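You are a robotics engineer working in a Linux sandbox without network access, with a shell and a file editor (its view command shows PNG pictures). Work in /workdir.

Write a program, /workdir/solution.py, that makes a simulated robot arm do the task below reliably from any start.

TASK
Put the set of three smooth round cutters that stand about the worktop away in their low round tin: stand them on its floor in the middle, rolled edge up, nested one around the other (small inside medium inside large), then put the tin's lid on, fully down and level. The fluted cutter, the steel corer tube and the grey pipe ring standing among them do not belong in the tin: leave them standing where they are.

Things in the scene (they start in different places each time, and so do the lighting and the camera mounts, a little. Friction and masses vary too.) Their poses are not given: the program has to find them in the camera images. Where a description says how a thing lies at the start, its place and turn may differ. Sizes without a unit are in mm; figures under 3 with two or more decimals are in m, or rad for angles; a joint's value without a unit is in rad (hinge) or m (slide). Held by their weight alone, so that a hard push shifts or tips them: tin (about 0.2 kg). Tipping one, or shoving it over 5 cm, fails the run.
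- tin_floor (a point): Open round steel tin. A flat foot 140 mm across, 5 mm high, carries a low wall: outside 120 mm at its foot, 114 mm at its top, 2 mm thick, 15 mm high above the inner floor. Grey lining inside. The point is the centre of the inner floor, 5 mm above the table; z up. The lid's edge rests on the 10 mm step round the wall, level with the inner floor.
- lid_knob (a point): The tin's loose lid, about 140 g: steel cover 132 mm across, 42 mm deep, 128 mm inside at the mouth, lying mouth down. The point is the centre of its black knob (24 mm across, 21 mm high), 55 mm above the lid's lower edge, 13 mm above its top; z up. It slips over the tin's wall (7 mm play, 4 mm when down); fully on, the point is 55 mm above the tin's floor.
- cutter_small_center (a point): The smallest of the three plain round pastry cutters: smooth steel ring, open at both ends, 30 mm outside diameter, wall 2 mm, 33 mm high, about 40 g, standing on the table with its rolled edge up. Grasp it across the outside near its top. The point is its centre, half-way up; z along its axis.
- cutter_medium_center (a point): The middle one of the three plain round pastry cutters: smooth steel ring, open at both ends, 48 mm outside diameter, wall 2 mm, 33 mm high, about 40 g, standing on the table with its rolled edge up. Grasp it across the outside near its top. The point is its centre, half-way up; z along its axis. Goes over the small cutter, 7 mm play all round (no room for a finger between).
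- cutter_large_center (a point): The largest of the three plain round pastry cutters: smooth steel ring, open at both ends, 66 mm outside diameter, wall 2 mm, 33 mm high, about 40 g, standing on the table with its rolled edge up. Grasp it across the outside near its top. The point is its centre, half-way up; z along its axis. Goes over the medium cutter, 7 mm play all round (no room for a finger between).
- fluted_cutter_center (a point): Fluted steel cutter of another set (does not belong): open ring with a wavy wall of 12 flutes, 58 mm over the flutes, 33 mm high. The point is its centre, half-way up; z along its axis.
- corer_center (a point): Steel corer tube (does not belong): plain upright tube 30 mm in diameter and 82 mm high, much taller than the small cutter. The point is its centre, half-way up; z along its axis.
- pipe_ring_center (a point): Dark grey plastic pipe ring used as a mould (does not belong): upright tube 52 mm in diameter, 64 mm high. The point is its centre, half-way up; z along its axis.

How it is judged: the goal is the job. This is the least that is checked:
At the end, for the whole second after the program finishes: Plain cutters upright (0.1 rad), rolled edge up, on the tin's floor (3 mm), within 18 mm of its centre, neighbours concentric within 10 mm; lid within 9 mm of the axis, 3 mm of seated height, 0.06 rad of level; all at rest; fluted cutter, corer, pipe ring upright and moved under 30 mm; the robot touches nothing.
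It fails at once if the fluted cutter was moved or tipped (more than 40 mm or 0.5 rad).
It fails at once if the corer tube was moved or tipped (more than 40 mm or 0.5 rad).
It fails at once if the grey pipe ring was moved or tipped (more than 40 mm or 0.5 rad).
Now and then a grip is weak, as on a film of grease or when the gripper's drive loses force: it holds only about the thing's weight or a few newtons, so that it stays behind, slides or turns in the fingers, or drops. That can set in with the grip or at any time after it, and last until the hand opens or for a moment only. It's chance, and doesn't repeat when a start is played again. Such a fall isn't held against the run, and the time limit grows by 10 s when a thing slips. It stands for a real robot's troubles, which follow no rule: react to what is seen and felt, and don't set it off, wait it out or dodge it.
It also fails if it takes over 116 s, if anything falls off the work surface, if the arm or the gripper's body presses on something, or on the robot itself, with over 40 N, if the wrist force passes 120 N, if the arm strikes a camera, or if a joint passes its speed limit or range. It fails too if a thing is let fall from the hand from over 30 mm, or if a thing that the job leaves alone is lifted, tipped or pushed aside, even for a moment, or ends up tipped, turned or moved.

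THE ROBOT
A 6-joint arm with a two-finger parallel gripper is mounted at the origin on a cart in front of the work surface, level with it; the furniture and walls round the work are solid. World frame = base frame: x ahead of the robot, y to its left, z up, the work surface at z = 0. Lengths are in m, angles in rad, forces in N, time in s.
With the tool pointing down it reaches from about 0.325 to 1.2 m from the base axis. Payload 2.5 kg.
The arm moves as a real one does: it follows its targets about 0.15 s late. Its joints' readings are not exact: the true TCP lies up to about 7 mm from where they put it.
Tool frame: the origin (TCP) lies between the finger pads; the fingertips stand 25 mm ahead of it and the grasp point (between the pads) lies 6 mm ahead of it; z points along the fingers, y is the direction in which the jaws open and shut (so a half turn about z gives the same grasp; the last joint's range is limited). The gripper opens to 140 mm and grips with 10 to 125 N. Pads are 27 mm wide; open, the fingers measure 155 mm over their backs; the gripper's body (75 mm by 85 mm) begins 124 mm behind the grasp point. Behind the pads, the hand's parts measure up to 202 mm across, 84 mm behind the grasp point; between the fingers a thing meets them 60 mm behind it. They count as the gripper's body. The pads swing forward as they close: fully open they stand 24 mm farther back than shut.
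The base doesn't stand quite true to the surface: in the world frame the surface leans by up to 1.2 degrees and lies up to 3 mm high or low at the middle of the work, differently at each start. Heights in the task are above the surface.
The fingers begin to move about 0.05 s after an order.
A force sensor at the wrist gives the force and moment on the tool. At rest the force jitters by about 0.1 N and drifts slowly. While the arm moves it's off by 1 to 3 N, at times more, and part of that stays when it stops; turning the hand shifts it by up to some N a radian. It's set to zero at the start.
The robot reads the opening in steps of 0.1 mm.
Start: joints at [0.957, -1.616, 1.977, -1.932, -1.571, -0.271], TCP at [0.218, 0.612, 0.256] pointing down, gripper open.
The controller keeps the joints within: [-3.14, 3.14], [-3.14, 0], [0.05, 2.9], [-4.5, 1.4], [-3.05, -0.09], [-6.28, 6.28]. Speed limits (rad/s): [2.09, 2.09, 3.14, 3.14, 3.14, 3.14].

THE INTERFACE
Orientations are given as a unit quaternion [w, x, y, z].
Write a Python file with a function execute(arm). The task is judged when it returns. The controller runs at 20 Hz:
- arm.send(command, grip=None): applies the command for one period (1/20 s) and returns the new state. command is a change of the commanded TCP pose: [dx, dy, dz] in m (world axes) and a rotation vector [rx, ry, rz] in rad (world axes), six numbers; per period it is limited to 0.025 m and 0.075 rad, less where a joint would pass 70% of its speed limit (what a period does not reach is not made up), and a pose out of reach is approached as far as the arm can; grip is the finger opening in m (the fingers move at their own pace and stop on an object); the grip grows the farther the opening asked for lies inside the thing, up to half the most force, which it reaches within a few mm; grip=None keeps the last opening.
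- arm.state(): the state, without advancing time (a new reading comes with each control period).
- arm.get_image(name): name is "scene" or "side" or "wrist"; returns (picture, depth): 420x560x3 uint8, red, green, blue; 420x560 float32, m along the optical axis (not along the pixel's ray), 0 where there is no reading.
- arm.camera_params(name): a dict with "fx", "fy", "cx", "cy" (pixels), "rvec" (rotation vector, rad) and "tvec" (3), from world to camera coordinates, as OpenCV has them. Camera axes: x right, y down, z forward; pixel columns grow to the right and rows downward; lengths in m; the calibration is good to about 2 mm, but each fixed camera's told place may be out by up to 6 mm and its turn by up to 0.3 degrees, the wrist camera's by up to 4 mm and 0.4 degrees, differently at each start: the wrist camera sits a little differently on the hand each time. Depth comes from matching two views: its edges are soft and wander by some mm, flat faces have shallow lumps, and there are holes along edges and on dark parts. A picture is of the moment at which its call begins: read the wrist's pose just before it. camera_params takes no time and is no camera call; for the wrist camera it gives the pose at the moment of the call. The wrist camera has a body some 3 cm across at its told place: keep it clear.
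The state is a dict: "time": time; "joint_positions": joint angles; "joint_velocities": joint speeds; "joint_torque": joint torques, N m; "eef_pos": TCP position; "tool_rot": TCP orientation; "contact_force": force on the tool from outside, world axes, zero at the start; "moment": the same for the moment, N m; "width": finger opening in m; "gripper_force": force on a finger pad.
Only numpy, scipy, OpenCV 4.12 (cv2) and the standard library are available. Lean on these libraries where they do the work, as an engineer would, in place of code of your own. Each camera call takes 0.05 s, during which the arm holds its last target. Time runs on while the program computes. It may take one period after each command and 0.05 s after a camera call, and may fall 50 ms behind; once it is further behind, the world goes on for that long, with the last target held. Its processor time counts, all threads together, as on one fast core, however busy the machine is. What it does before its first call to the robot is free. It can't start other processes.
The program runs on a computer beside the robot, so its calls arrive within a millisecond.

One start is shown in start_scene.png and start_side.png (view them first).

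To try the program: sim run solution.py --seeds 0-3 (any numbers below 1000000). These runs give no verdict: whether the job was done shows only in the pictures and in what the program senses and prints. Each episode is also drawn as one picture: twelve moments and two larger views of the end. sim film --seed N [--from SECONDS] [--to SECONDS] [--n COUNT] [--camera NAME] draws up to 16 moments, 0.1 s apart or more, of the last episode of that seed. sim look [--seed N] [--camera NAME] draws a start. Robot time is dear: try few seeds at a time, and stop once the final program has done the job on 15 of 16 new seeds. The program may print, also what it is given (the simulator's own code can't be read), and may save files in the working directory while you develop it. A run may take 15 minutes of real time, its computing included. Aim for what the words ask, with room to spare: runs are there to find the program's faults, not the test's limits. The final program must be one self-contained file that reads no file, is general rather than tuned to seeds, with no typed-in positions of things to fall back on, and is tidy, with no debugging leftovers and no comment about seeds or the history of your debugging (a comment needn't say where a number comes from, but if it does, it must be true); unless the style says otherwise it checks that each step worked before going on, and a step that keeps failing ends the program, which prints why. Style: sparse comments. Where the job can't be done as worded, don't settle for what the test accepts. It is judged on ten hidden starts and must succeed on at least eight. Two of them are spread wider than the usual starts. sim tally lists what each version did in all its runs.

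```bash
cd /workdir; ls -la; sim --help; sim run --help; nproc; python3 -c "import cv2,scipy,numpy;print(cv2.__version__,scipy.__version__,numpy.__version__)"; python3 -c "import matplotlib"
```

View /workdir/start_scene.png

View /workdir/start_side.png

```text
total 756
drwxr-xr-x  3 agent agent   4096 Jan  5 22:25 .
drwxr-xr-x 23 root  root    4096 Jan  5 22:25 ..
drwxr-xr-x  2 agent agent   4096 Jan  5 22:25 pics
-rw-r--r--  1 agent agent 346742 Jan  1  1970 start_scene.png
-rw-r--r--  1 agent agent 410986 Jan  1  1970 start_side.png
usage: sim [-h] {run,look,film,tally} ...

positional arguments:
  {run,look,film,tally}

options:
  -h, --help            show this help message and exit
usage: sim run [-h] [--seeds SEEDS] [--film] program

positional arguments:
  program

options:
  -h, --help     show this help message and exit
  --seeds SEEDS
  --film
4
4.12.0 1.16.1 2.3.5
Traceback (most recent call last):
  File "<string>", line 1, in <module>
    import matplotlib
ModuleNotFoundError: No module named 'matplotlib'
```

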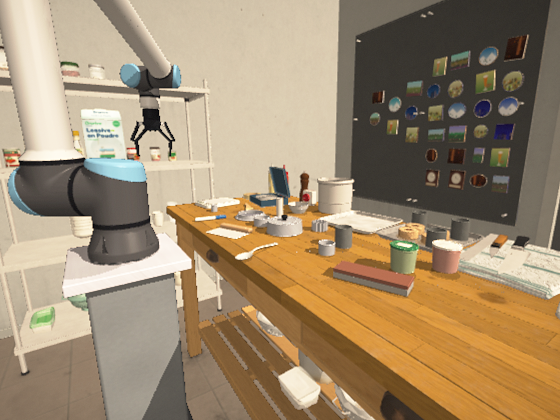

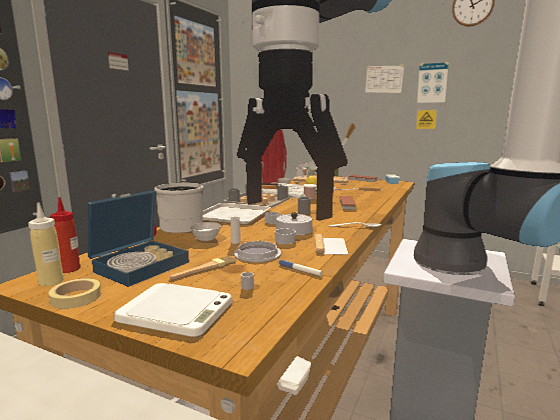

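```bash
cd /workdir; sim look --help; sim film --help; sim look --seed 1; sim look --seed 1 --camera wrist; sim look --seed 2; ls pics; sim tally
```

```text
usage: sim look [-h] [--seed SEED] [--camera CAMERA]

options:
  -h, --help       show this help message and exit
  --seed SEED
  --camera CAMERA
usage: sim film [-h] [--seed SEED] [--from START] [--to STOP] [--n N]
                [--camera CAMERA]

options:
  -h, --help       show this help message and exit
  --seed SEED
  --from START
  --to STOP
  --n N
  --camera CAMERA
picture: /workdir/pics/look_1.png
picture: /workdir/pics/look_2.png
picture: /workdir/pics/look_3.png
look_1.png
look_2.png
look_3.png
no runs yet
```

View /workdir/pics/look_1.png

View /workdir/pics/look_2.png

View /workdir/pics/look_3.png

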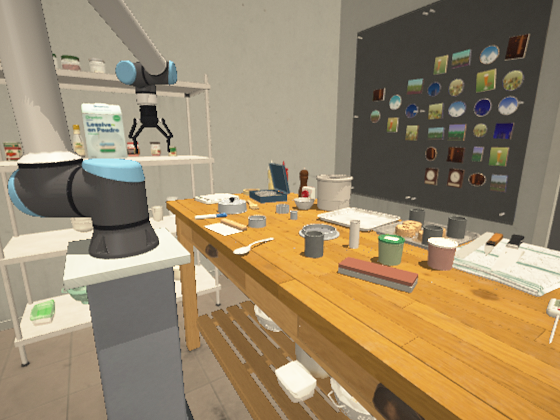

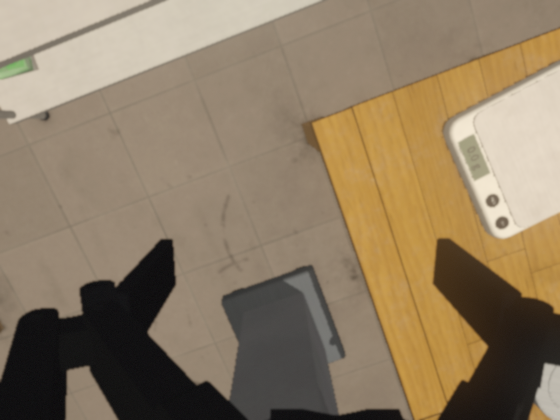

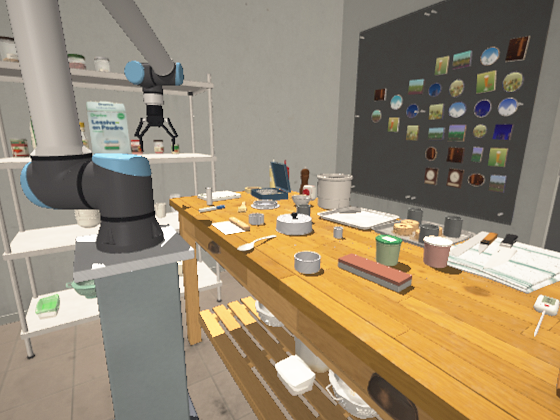

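```bash
cd /workdir; mkdir -p d; cat > p0.py <<'E'
import numpy as np, pickle, cv2
from scipy.spatial.transform import Rotation as Ro
def execute(arm):
    np.set_printoptions(precision=4,suppress=True)
    s=arm.state(); print(s)
    R=Ro.from_quat(s['tool_rot'],scalar_first=True).as_matrix(); print(R)
    out={}
    for n in ['scene','side','wrist']:
        c=arm.camera_params(n); print(n,c)
        Rc=cv2.Rodrigues(np.array(c['rvec']))[0]; p=-Rc.T@np.array(c['tvec']); print(p,Rc.T)
        out[n]=(c,)+tuple(arm.get_image(n))
    print(R.T@(p-s['eef_pos']),R.T@Rc.T)
    pickle.dump(out,open('d/p0.pkl','wb'))
E
sim run p0.py --seeds 2
```

```text
seed 2: ran (1.45 s)
  peaks (forces smoothed over 0.04 s; joint_speed as a share of its limit): {'wrist_N': 0.04, 'joint_speed': 0.0}
  printed:
    {'time': 0.0, 'joint_positions': array([ 0.957 , -1.6163,  1.9774, -1.9319, -1.5708, -0.271 ]), 'joint_velocities': array([-0.0006, -0.0008,  0.0014,  0.0004,  0.0012, -0.0012]), 'joint_torque': array([  0.2336, -40.7077, -44.5973,  -4.2524,  -0.0045,  -0.0035]), 'eef_pos': array([0.2185, 0.6122, 0.2562]), 'tool_rot': array([0.    , 0.8173, 0.5761, 0.    ]), 'contact_force': array([0., 0., 0.]), 'moment': array([-0.0001,  0.001 ,  0.0008]), 'gripper_force': 0.0, 'width': 0.13994399999999999}
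    [[ 0.3361  0.9418  0.    ]
     [ 0.9418 -0.3361 -0.    ]
     [ 0.      0.     -1.    ]]
    scene {'fx': 298.3202891278079, 'fy': 298.3202891278079, 'cx': 280.79226734862897, 'cy': 208.1411505048666, 'rvec': array([ 1.7316, -0.5066,  0.4078]), 'tvec': array([-0.466 ,  0.1067,  0.9379])}
    [-0.089  -1.0038  0.3043] [[ 0.8424 -0.115   0.5265]
     [-0.5389 -0.1796  0.823 ]
     [-0.0001 -0.977  -0.2133]]
    side {'fx': 385.49831630425126, 'fy': 385.49831630425126, 'cx': 283.15572337545655, 'cy': 210.63696061966237, 'rvec': array([ 0.4606, -2.2389,  1.7079]), 'tvec': array([0.4676, 0.1233, 1.0795])}
    [-0.011   1.1086  0.4123] [[-0.9077 -0.0779  0.4123]
     [-0.4183  0.2472 -0.874 ]
     [-0.0338 -0.9658 -0.257 ]]
    wrist {'fx': 393.17019781664703, 'fy': 393.17019781664703, 'cx': 280.81762847529984, 'cy': 204.16331683745986, 'rvec': array([-2.8667,  0.4965,  0.0578]), 'tvec': array([0.0157, 0.602 , 0.6117])}
    [0.2297 0.6908 0.4547] [[ 0.9418 -0.3271 -0.0778]
     [-0.3363 -0.9158 -0.2195]
     [ 0.0006  0.2328 -0.9725]]
    [ 0.0778 -0.0158 -0.1985] [[-0.0001 -0.9725 -0.2328]
     [ 1.     -0.0003  0.0005]
     [-0.0005 -0.2328  0.9725]]
1 run
```

```bash
cd /workdir; cat > p1.py <<'E'
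import numpy as np, pickle, cv2, time, os
from scipy.spatial.transform import Rotation as Ro
def down(yaw): return Ro.from_euler('z',yaw)*Ro.from_euler('x',np.pi)
def execute(arm):
    np.set_printoptions(precision=4,suppress=True)
    s=arm.state()
    P=s['eef_pos'].copy(); R=Ro.from_quat(s['tool_rot'],scalar_first=True)
    def move(p,r,v=0.3):
        nonlocal P,R
        p=np.array(p);d=p-P;w=(r*R.inv()).as_rotvec()
        n=int(max(np.linalg.norm(d)/v,np.linalg.norm(w)/0.8,0.3)*20)+1
        u=np.linspace(0,1,n+1);u=u*u*(3-2*u)
        for k in np.diff(u): arm.send(np.r_[d*k,w*k])
        P,R=p,r
        e=[]
        for i in range(10):
            s=arm.send(np.zeros(6)); e.append(np.linalg.norm(s['eef_pos']-p)*1000)
        print(np.round(e,2),s['eef_pos']-p,s['contact_force'],s['joint_positions'])
    out=[]
    def snap(n):
        c=arm.camera_params(n); s=arm.state()
        out.append((n,c,s)+tuple(arm.get_image(n)))
    snap('scene');snap('side')
    for p in [(.62,.35,.3),(.62,0,.3),(.62,-.35,.3),(.62,-.25,.13),(.62,-.1,.13),(.62,.05,.13),(.62,.2,.13),(.62,.35,.13)]:
        move(p,down(0)); snap('wrist')
    snap('wrist')
    print(arm.state()['time'])
    pickle.dump(out,open('d/p1_%d.pkl'%len(os.listdir('d')),'wb'))
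E
sim run p1.py --seeds 2; ls d
cat > v.py <<'E'
import pickle,sys,cv2,numpy as np
o=pickle.load(open(sys.argv[1],'rb'))
rows=[]
for i in map(int,sys.argv[2:]):
    n,c,s,im,d=o[i]
    Rc=cv2.Rodrigues(np.array(c['rvec']))[0]; p=-Rc.T@np.array(c['tvec'])
    v,u=np.mgrid[:420,:560]
    X=np.stack([(u-c['cx'])/c['fx']*d,(v-c['cy'])/c['fy']*d,d],-1)@Rc+p
    h=cv2.applyColorMap(np.clip((X[...,2]+.015)/.1*255,0,255).astype('u1'),cv2.COLORMAP_TURBO);h[d==0]=0
    rows.append(np.hstack([im[...,::-1],h]))
cv2.imwrite('v.png',cv2.resize(np.vstack(rows),None,fx=1.4,fy=1.4))
E
python3 v.py d/p1_1.pkl 2 3 4
```

View /workdir/v.png

```text
seed 2: ran (12.75 s)
  peaks (forces smoothed over 0.04 s; joint_speed as a share of its limit): {'wrist_N': 2.9, 'joint_speed': 0.33}
  printed:
    [7.24 3.87 1.99 1.02 0.52 0.26 0.13 0.07 0.03 0.02] [-0.  0. -0.] [-1.1388 -0.692  -0.0449] [ 0.267  -1.5353  1.8161 -1.8515 -1.5708  0.267 ]
    [9.62 5.19 2.71 1.38 0.7  0.35 0.18 0.09 0.04 0.02] [0. 0. 0.] [-0.9334 -0.3603  0.2568] [-0.2844 -1.693   1.9661 -1.8439 -1.5708 -0.2844]
    [9.61 5.16 2.68 1.36 0.69 0.35 0.18 0.09 0.05 0.02] [-0.  0. -0.] [-0.9516 -0.7518  0.1072] [-0.7608 -1.5354  1.8161 -1.8515 -1.5708 -0.7608]
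    [13.56  7.03  3.56  1.74  0.86  0.43  0.21  0.11  0.05  0.03] [-0. -0.  0.] [-0.7596 -0.4664  0.0198] [-0.6466 -1.4783  2.0858 -2.1783 -1.5708 -0.6466]
    [16.06  8.7   4.53  2.31  1.17  0.59  0.29  0.15  0.08  0.03] [ 0. -0.  0.] [-0.7881 -0.8372  0.3832] [-0.4407 -1.5442  2.1569 -2.1835 -1.5708 -0.4407]
    [16.2   8.82  4.62  2.36  1.19  0.6   0.3   0.15  0.07  0.04] [ 0. -0. -0.] [-0.9629 -0.5093 -0.031 ] [-0.2031 -1.5543  2.1672 -2.1838 -1.5708 -0.2032]
    [16.35  8.93  4.69  2.4   1.22  0.61  0.31  0.15  0.08  0.04] [-0. -0. -0.] [-0.7854 -0.7688 -0.141 ] [ 0.0416 -1.5057  2.1161 -2.1812 -1.5708  0.0416]
    [19.1  10.45  5.49  2.82  1.43  0.72  0.36  0.18  0.09  0.05] [-0. -0. -0.] [-0.8771 -0.631   0.1676] [ 0.267  -1.4103  2.0068 -2.1672 -1.5708  0.2669]
    11.45
seed 2 drawn, picture: /workdir/pics/film_2_2.png
1 run
p0.pkl
p1_1.pkl
```

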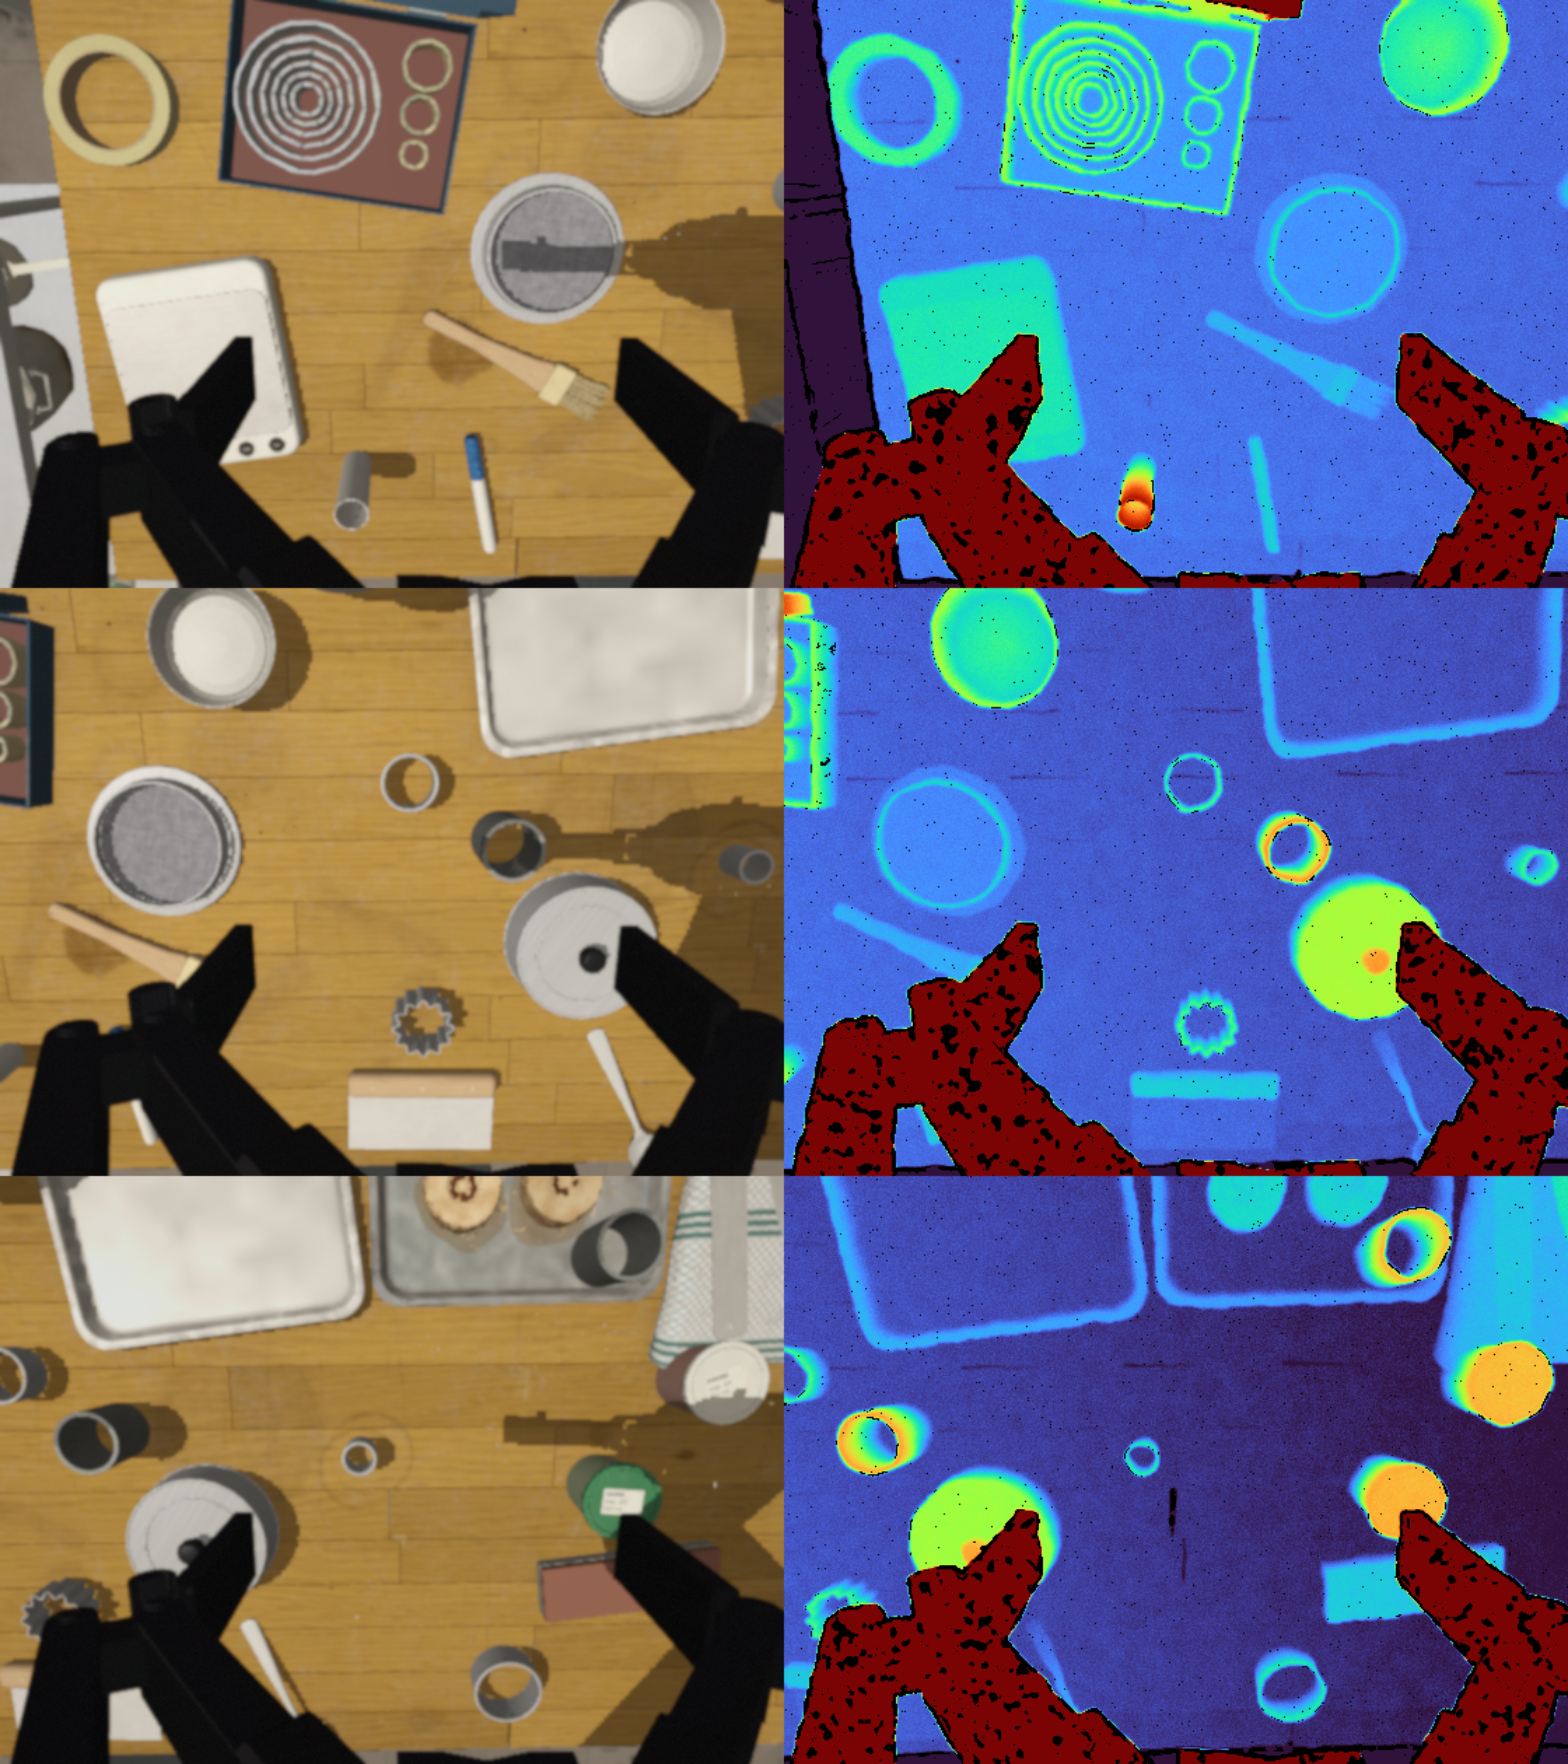

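```bash
cd /workdir; python3 v.py d/p1_1.pkl 5 7 8
```

View /workdir/v.png

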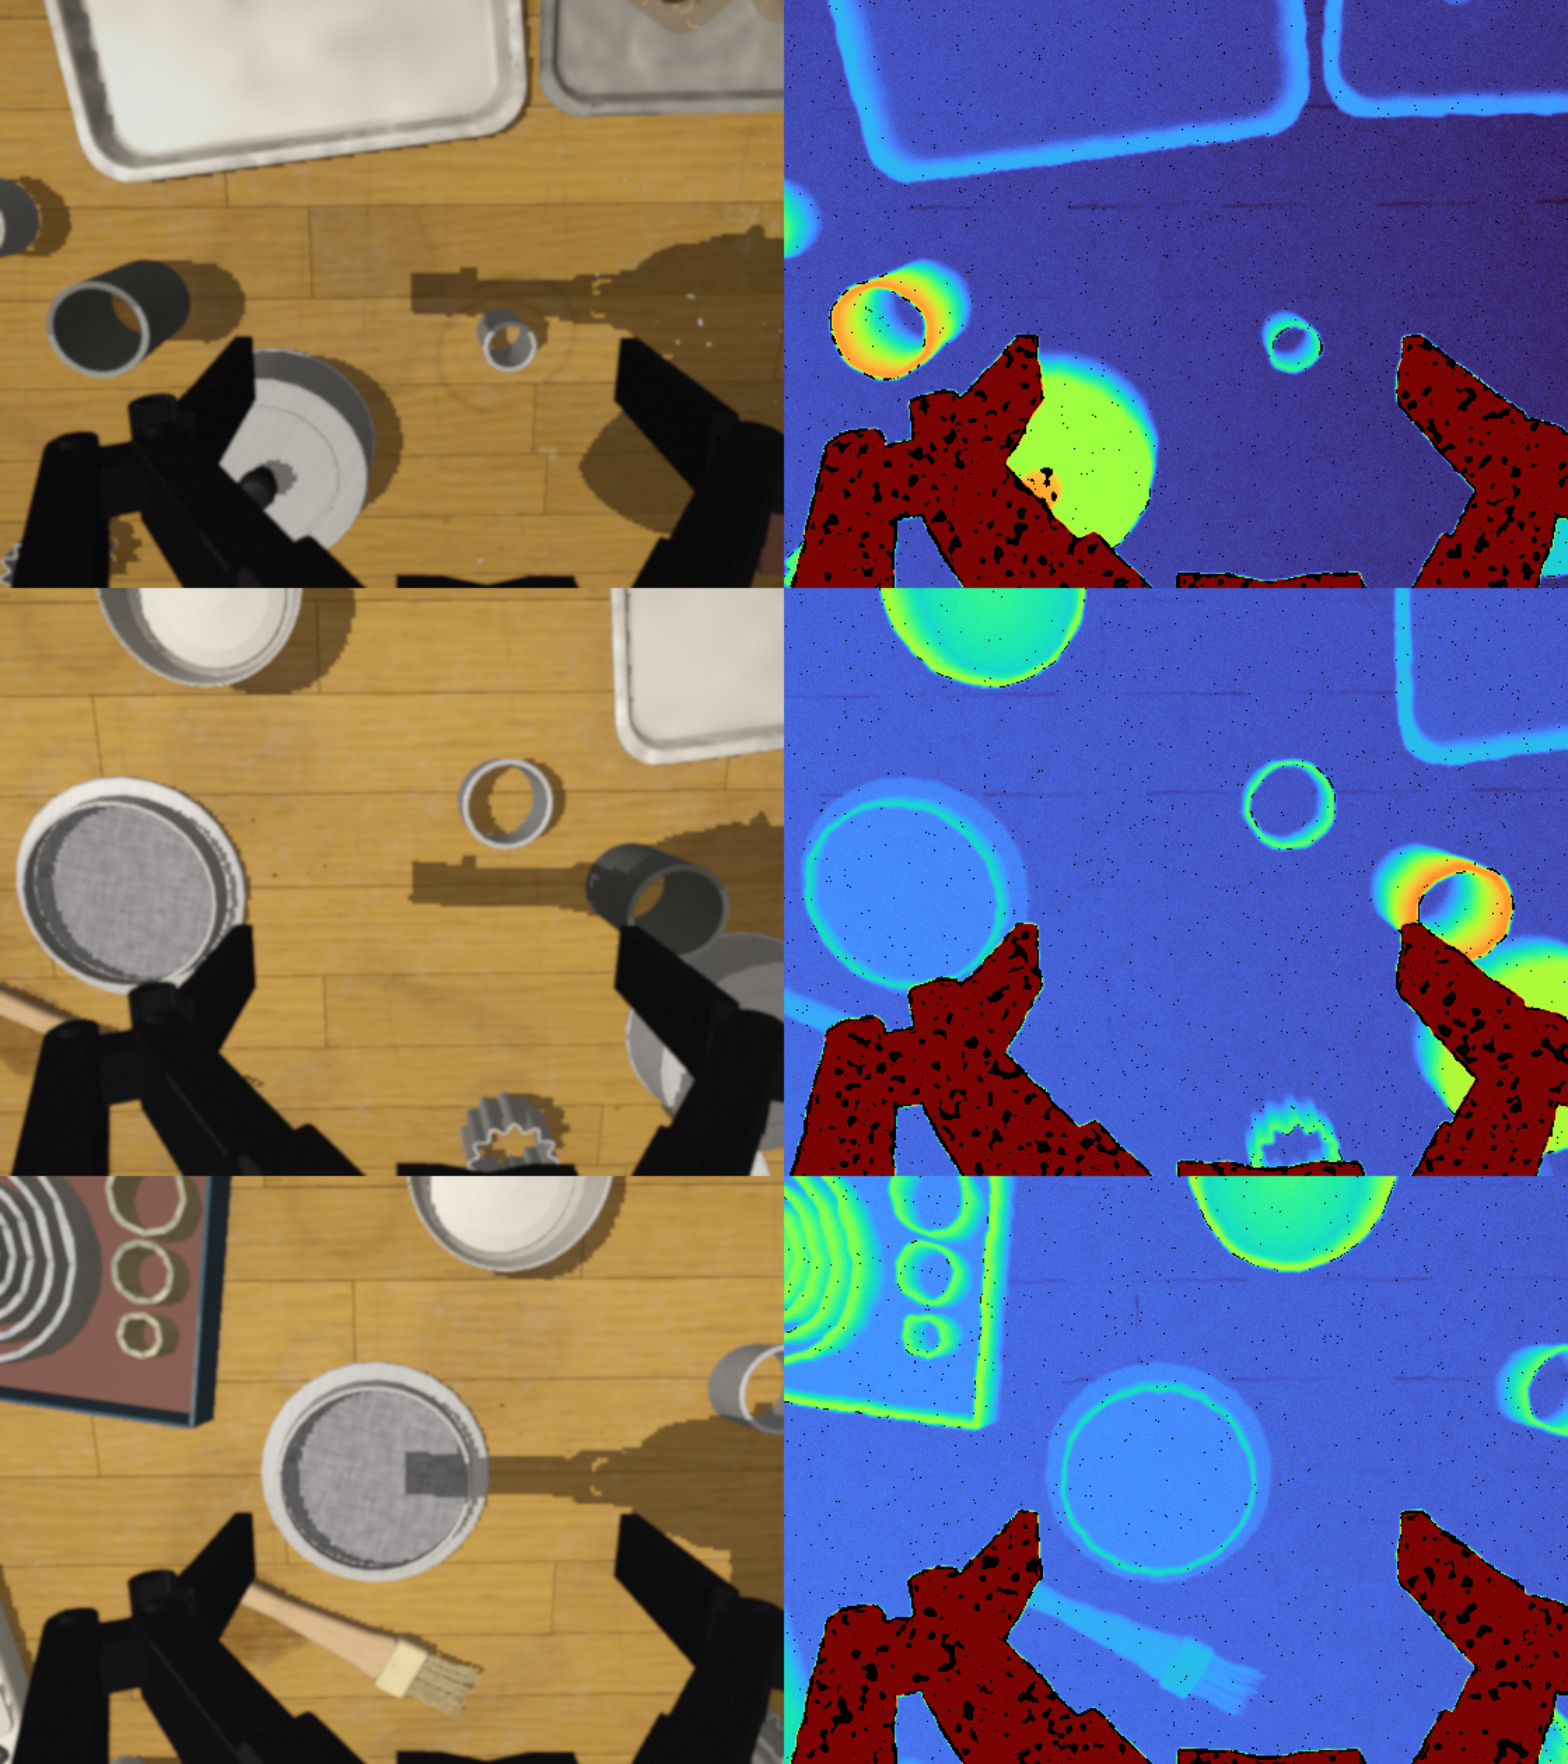

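```bash
cd /workdir; cat > t0.py <<'E'
import pickle,sys,cv2,numpy as np
o=pickle.load(open('d/p1_1.pkl','rb'))
for i,px in [(5,[(508,345),(258,487)]),(7,[(505,803-588)]),(8,[(375,1473-1176)]),(4,[(508,1687-1176)])]:
    n,c,s,im,d=o[i]
    Rc=cv2.Rodrigues(np.array(c['rvec']))[0]; p=-Rc.T@np.array(c['tvec'])
    v,u=np.mgrid[:420,:560]
    X=np.stack([(u-c['cx'])/c['fx']*d,(v-c['cy'])/c['fy']*d,d],-1)@Rc+p
    m=(abs(X[...,2])<.03)&(cv2.cvtColor(im,cv2.COLOR_RGB2HSV)[...,1]>120)
    P=X[m];A=np.c_[P[:,:2],np.ones(len(P))];k=np.ones(len(P),bool)
    for t in [.01,.005,.003,.003]:
        co=np.linalg.lstsq(A[k],P[k,2])[0];r=P[:,2]-A@co;k=abs(r)<t
    print(i,co,r[k].std())
    for (a,b) in px:
        for h in [.02,.033,.06]:
            ray=np.array([(a/1.4-c['cx'])/c['fx'],(b/1.4-c['cy'])/c['fy'],1])@Rc
            nn=np.r_[-co[:2],1];t=(co[2]+h-nn@p)/(nn@ray);print('  ',h,p+t*ray)
E
python3 t0.py
```

```text
5 [-0.0045648   0.01151409 -0.00359776] 0.000762699884521432
   0.02 [ 0.58445012 -0.30443079  0.0102291 ]
   0.033 [ 0.58908493 -0.3015586   0.02324102]
   0.06 [ 0.59871108 -0.29559328  0.05026576]
   0.02 [ 0.48834051 -0.1468745   0.01248194]
   0.033 [ 0.4969041  -0.15044291  0.02540176]
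   0.06 [ 0.51469001 -0.15785421  0.05223524]
7 [-0.00445303  0.00796938 -0.0024859 ] 0.0007696394624643538
   0.02 [0.6640897  0.00199768 0.01457281]
   0.033 [0.66548845 0.00464321 0.02758766]
   0.06 [0.66839355 0.01013776 0.05461851]
8 [-0.00369136  0.00628511 -0.00194424] 0.0007674012450824508
   0.02 [0.61657984 0.2262526  0.01720177]
   0.033 [0.61996871 0.22581711 0.03018652]
   0.06 [0.62700714 0.22491264 0.05715485]
4 [-0.00359109  0.01229302 -0.00441907] 0.0009684870870754007
   0.02 [ 0.34569675 -0.45083881  0.00879733]
   0.033 [ 0.35504782 -0.44773965  0.02180185]
   0.06 [ 0.37446927 -0.44130294  0.04881123]
```

```bash
cd /workdir; python3 - <<'E'
s=open('p1.py').read()
s=s[:s.index("    snap('scene')")].replace("        print(np.round(e,2)","        0 and print(np.round(e,2)")
s+='''
    def grip(w,n=20,log=False):
        L=[]
        for i in range(n):
            s=arm.send(np.zeros(6),w);L.append((round(s['width']*1000,1),round(s['gripper_force'],1)))
        if log: print(L)
    def touch():
        nonlocal P
        f0=arm.state()['contact_force'][2];L=[]
        for i in range(80):
            s=arm.send([0,0,-.0005,0,0,0]);P=P-[0,0,.0005];L.append((round(float(s['eef_pos'][2])*1000,1),round(float(s['contact_force'][2]-f0),1)))
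            if L[-1][1]>4:break
        for i in range(4):
            s=arm.send(np.zeros(6));L.append((round(float(s['eef_pos'][2])*1000,1),round(float(s['contact_force'][2]-f0),1)))
        print('touch',s['width'],P[2],L[:6],L[-9:])
    move((.6,.226,.12),down(0));snap('wrist');grip(0,30,True);snap('wrist')
    move((.62,.226,.12),down(np.pi/2));snap('wrist')
    move((.6,.08,.12),down(0));snap('wrist');move((.6,.08,.035),down(0));touch();move((.6,.08,.03),down(0));grip(.08);touch()
    for x,y,z,w in [(.6655,.0046,.033,.048),(.589,-.3016,.03,.03),(.517,-.159,.066,.024)]:
        move(np.r_[P[:2],.13],down(0));move((x,y,.13),down(0));grip(w+.03);snap('wrist')
        move((x,y,z),down(0),.1);snap('wrist');print(arm.state()['contact_force']);grip(w-.01,20,True);print(arm.state()['contact_force']);snap('wrist')
        move((x,y,z+.04),down(0),.1);snap('wrist');s=arm.state();print(s['contact_force'],s['moment'],s['width'],s['gripper_force'])
        move((x,y,z+.006),down(0),.1);touch();grip(w+.03)
    pickle.dump(out,open('d/p2.pkl','wb'))
'''
open('p2.py','w').write(s)
E
sim run p2.py --seeds 2
python3 - <<'E'
import pickle,cv2,numpy as np
o=pickle.load(open('/workdir/d/p2.pkl','rb'))
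I=[o[i][3][...,::-1] for i in [0,1,2,4,5,7,8,9,11,12,13,15]]
cv2.imwrite('/workdir/v.png',np.vstack([np.hstack(I[i:i+3]) for i in range(0,12,3)]))
E
```

View /workdir/v.png

```text
seed 2: ran (46.05 s)
  peaks (forces smoothed over 0.04 s; joint_speed as a share of its limit): {'wrist_N': 72.42, 'joint_speed': 0.37}
  printed:
    [(139.9, 0.0), (130.2, 0.0), (117.6, 0.0), (105.1, 0.0), (92.6, 0.0), (80.1, 0.0), (67.7, 0.0), (55.2, 0.0), (42.7, 0.0), (30.2, 0.0), (17.7, 0.0), (5.2, 0.0), (0.1, 0.0), (0.0, 0.0), (0.0, 0.0), (0.0, 0.0), (0.0, 0.0), (0.0, 0.0), (0.0, 0.0), (0.0, 0.0), (0.0, 0.0), (0.0, 0.0), (0.0, 0.0), (0.0, 0.0), (0.0, 0.0), (0.0, 0.0), (0.0, 0.0), (0.0, 0.0), (0.0, 0.0), (0.0, 0.0)]
    touch 0.0 0.01999999999999999 [(35.0, 0.4), (34.9, 0.6), (34.6, -0.0), (34.3, 0.0), (33.8, 0.3), (33.4, 0.2)] [(23.4, 0.1), (22.9, 0.4), (22.4, 0.2), (21.9, 1.2), (21.6, 32.0), (21.5, 49.8), (21.5, 59.1), (21.5, 62.7), (21.5, 64.5)]
    touch 0.080104 0.014499999999999985 [(30.0, -0.2), (29.9, 0.1), (29.6, 0.3), (29.3, -0.1), (28.8, -0.1), (28.4, 0.0)] [(17.9, -0.1), (17.4, 0.3), (16.9, 0.2), (16.4, 0.2), (16.0, 22.6), (15.9, 38.7), (15.8, 47.6), (15.8, 51.1), (15.8, 52.7)]
    [-0.9012 -0.4099  0.1114]
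    [(78.1, 0.0), (68.1, 0.0), (55.6, 0.0), (44.3, 53.1), (43.9, 61.9), (43.9, 61.9), (43.9, 61.9), (43.8, 62.8), (44.6, 47.5), (45.7, 23.5), (45.8, 21.2), (45.8, 20.9), (45.8, 20.8), (45.8, 20.8), (45.8, 20.8), (45.8, 20.8), (45.8, 20.8), (45.8, 20.8), (45.8, 20.8), (45.8, 20.8)]
    [-0.7988 -0.779   2.3859]
    [-1.0982 -0.6756 -0.451 ] [ 0.0228  0.0181 -0.0148] 0.045832 20.614371495321393
    touch 0.046512 0.01749999999999998 [(39.0, -0.1), (38.9, 0.0), (38.6, 0.2), (38.2, 0.4), (37.8, 0.1), (37.3, 0.1)] [(21.0, 2.7), (20.5, 2.8), (20.0, 2.9), (19.5, 3.2), (19.3, 13.3), (19.2, 18.0), (19.2, 20.7), (19.1, 21.9), (19.1, 22.6)]
    [-0.7663 -0.5031  0.0935]
    [(60.0, 0.0), (50.0, 0.0), (37.7, 0.0), (26.4, 52.8), (25.8, 61.8), (25.8, 61.8), (25.8, 61.8), (25.8, 61.8), (25.8, 61.8), (25.8, 61.8), (25.8, 61.8), (25.8, 61.8), (25.8, 61.8), (25.8, 61.8), (25.8, 61.8), (25.8, 61.8), (25.8, 61.8), (25.8, 61.8), (25.8, 61.8), (25.8, 61.8)]
    [-1.2969 -0.5356  5.3165]
    [-1.0744 -0.5332 -0.243 ] [ 0.0306  0.0027 -0.0136] 0.02584 61.39219929134242
    touch 0.02584 0.02899999999999999 [(36.0, 0.0), (35.9, -0.1), (35.6, 0.1), (35.2, 0.1), (34.8, 0.2), (34.3, -0.2)] [(32.4, -0.0), (31.9, -0.4), (31.4, -0.5), (30.9, -0.3), (30.4, 7.7), (30.2, 13.2), (30.2, 16.1), (30.2, 17.8), (30.1, 19.2)]
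    [-0.7772 -0.5166  0.0482]
    [(54.0, 0.0), (44.1, 0.0), (31.7, 1.7), (20.0, 39.1), (18.4, 60.9), (18.4, 61.0), (18.4, 61.0), (18.4, 61.0), (18.4, 61.0), (18.4, 61.0), (18.4, 61.0), (18.4, 61.0), (18.4, 61.0), (18.4, 61.0), (18.4, 61.0), (18.4, 61.0), (18.4, 61.0), (18.4, 61.0), (18.4, 61.0), (18.4, 61.0)]
    [-1.6604 -0.1869  5.759 ]
    [-1.133  -0.5126 -1.4149] [ 0.0393  0.0137 -0.0207] 0.01836 61.019426904522334
    touch 0.01836 0.065 [(71.9, 0.1), (71.8, 0.3), (71.5, 0.3), (71.2, 0.3), (70.7, 0.6), (70.2, 0.8)] [(68.3, 0.1), (67.8, 0.1), (67.3, 0.1), (66.8, 0.2), (66.3, 10.5), (66.2, 16.3), (66.2, 19.6), (66.1, 21.6), (66.1, 22.3)]
seed 2 drawn, picture: /workdir/pics/film_3_2.png
1 run
```

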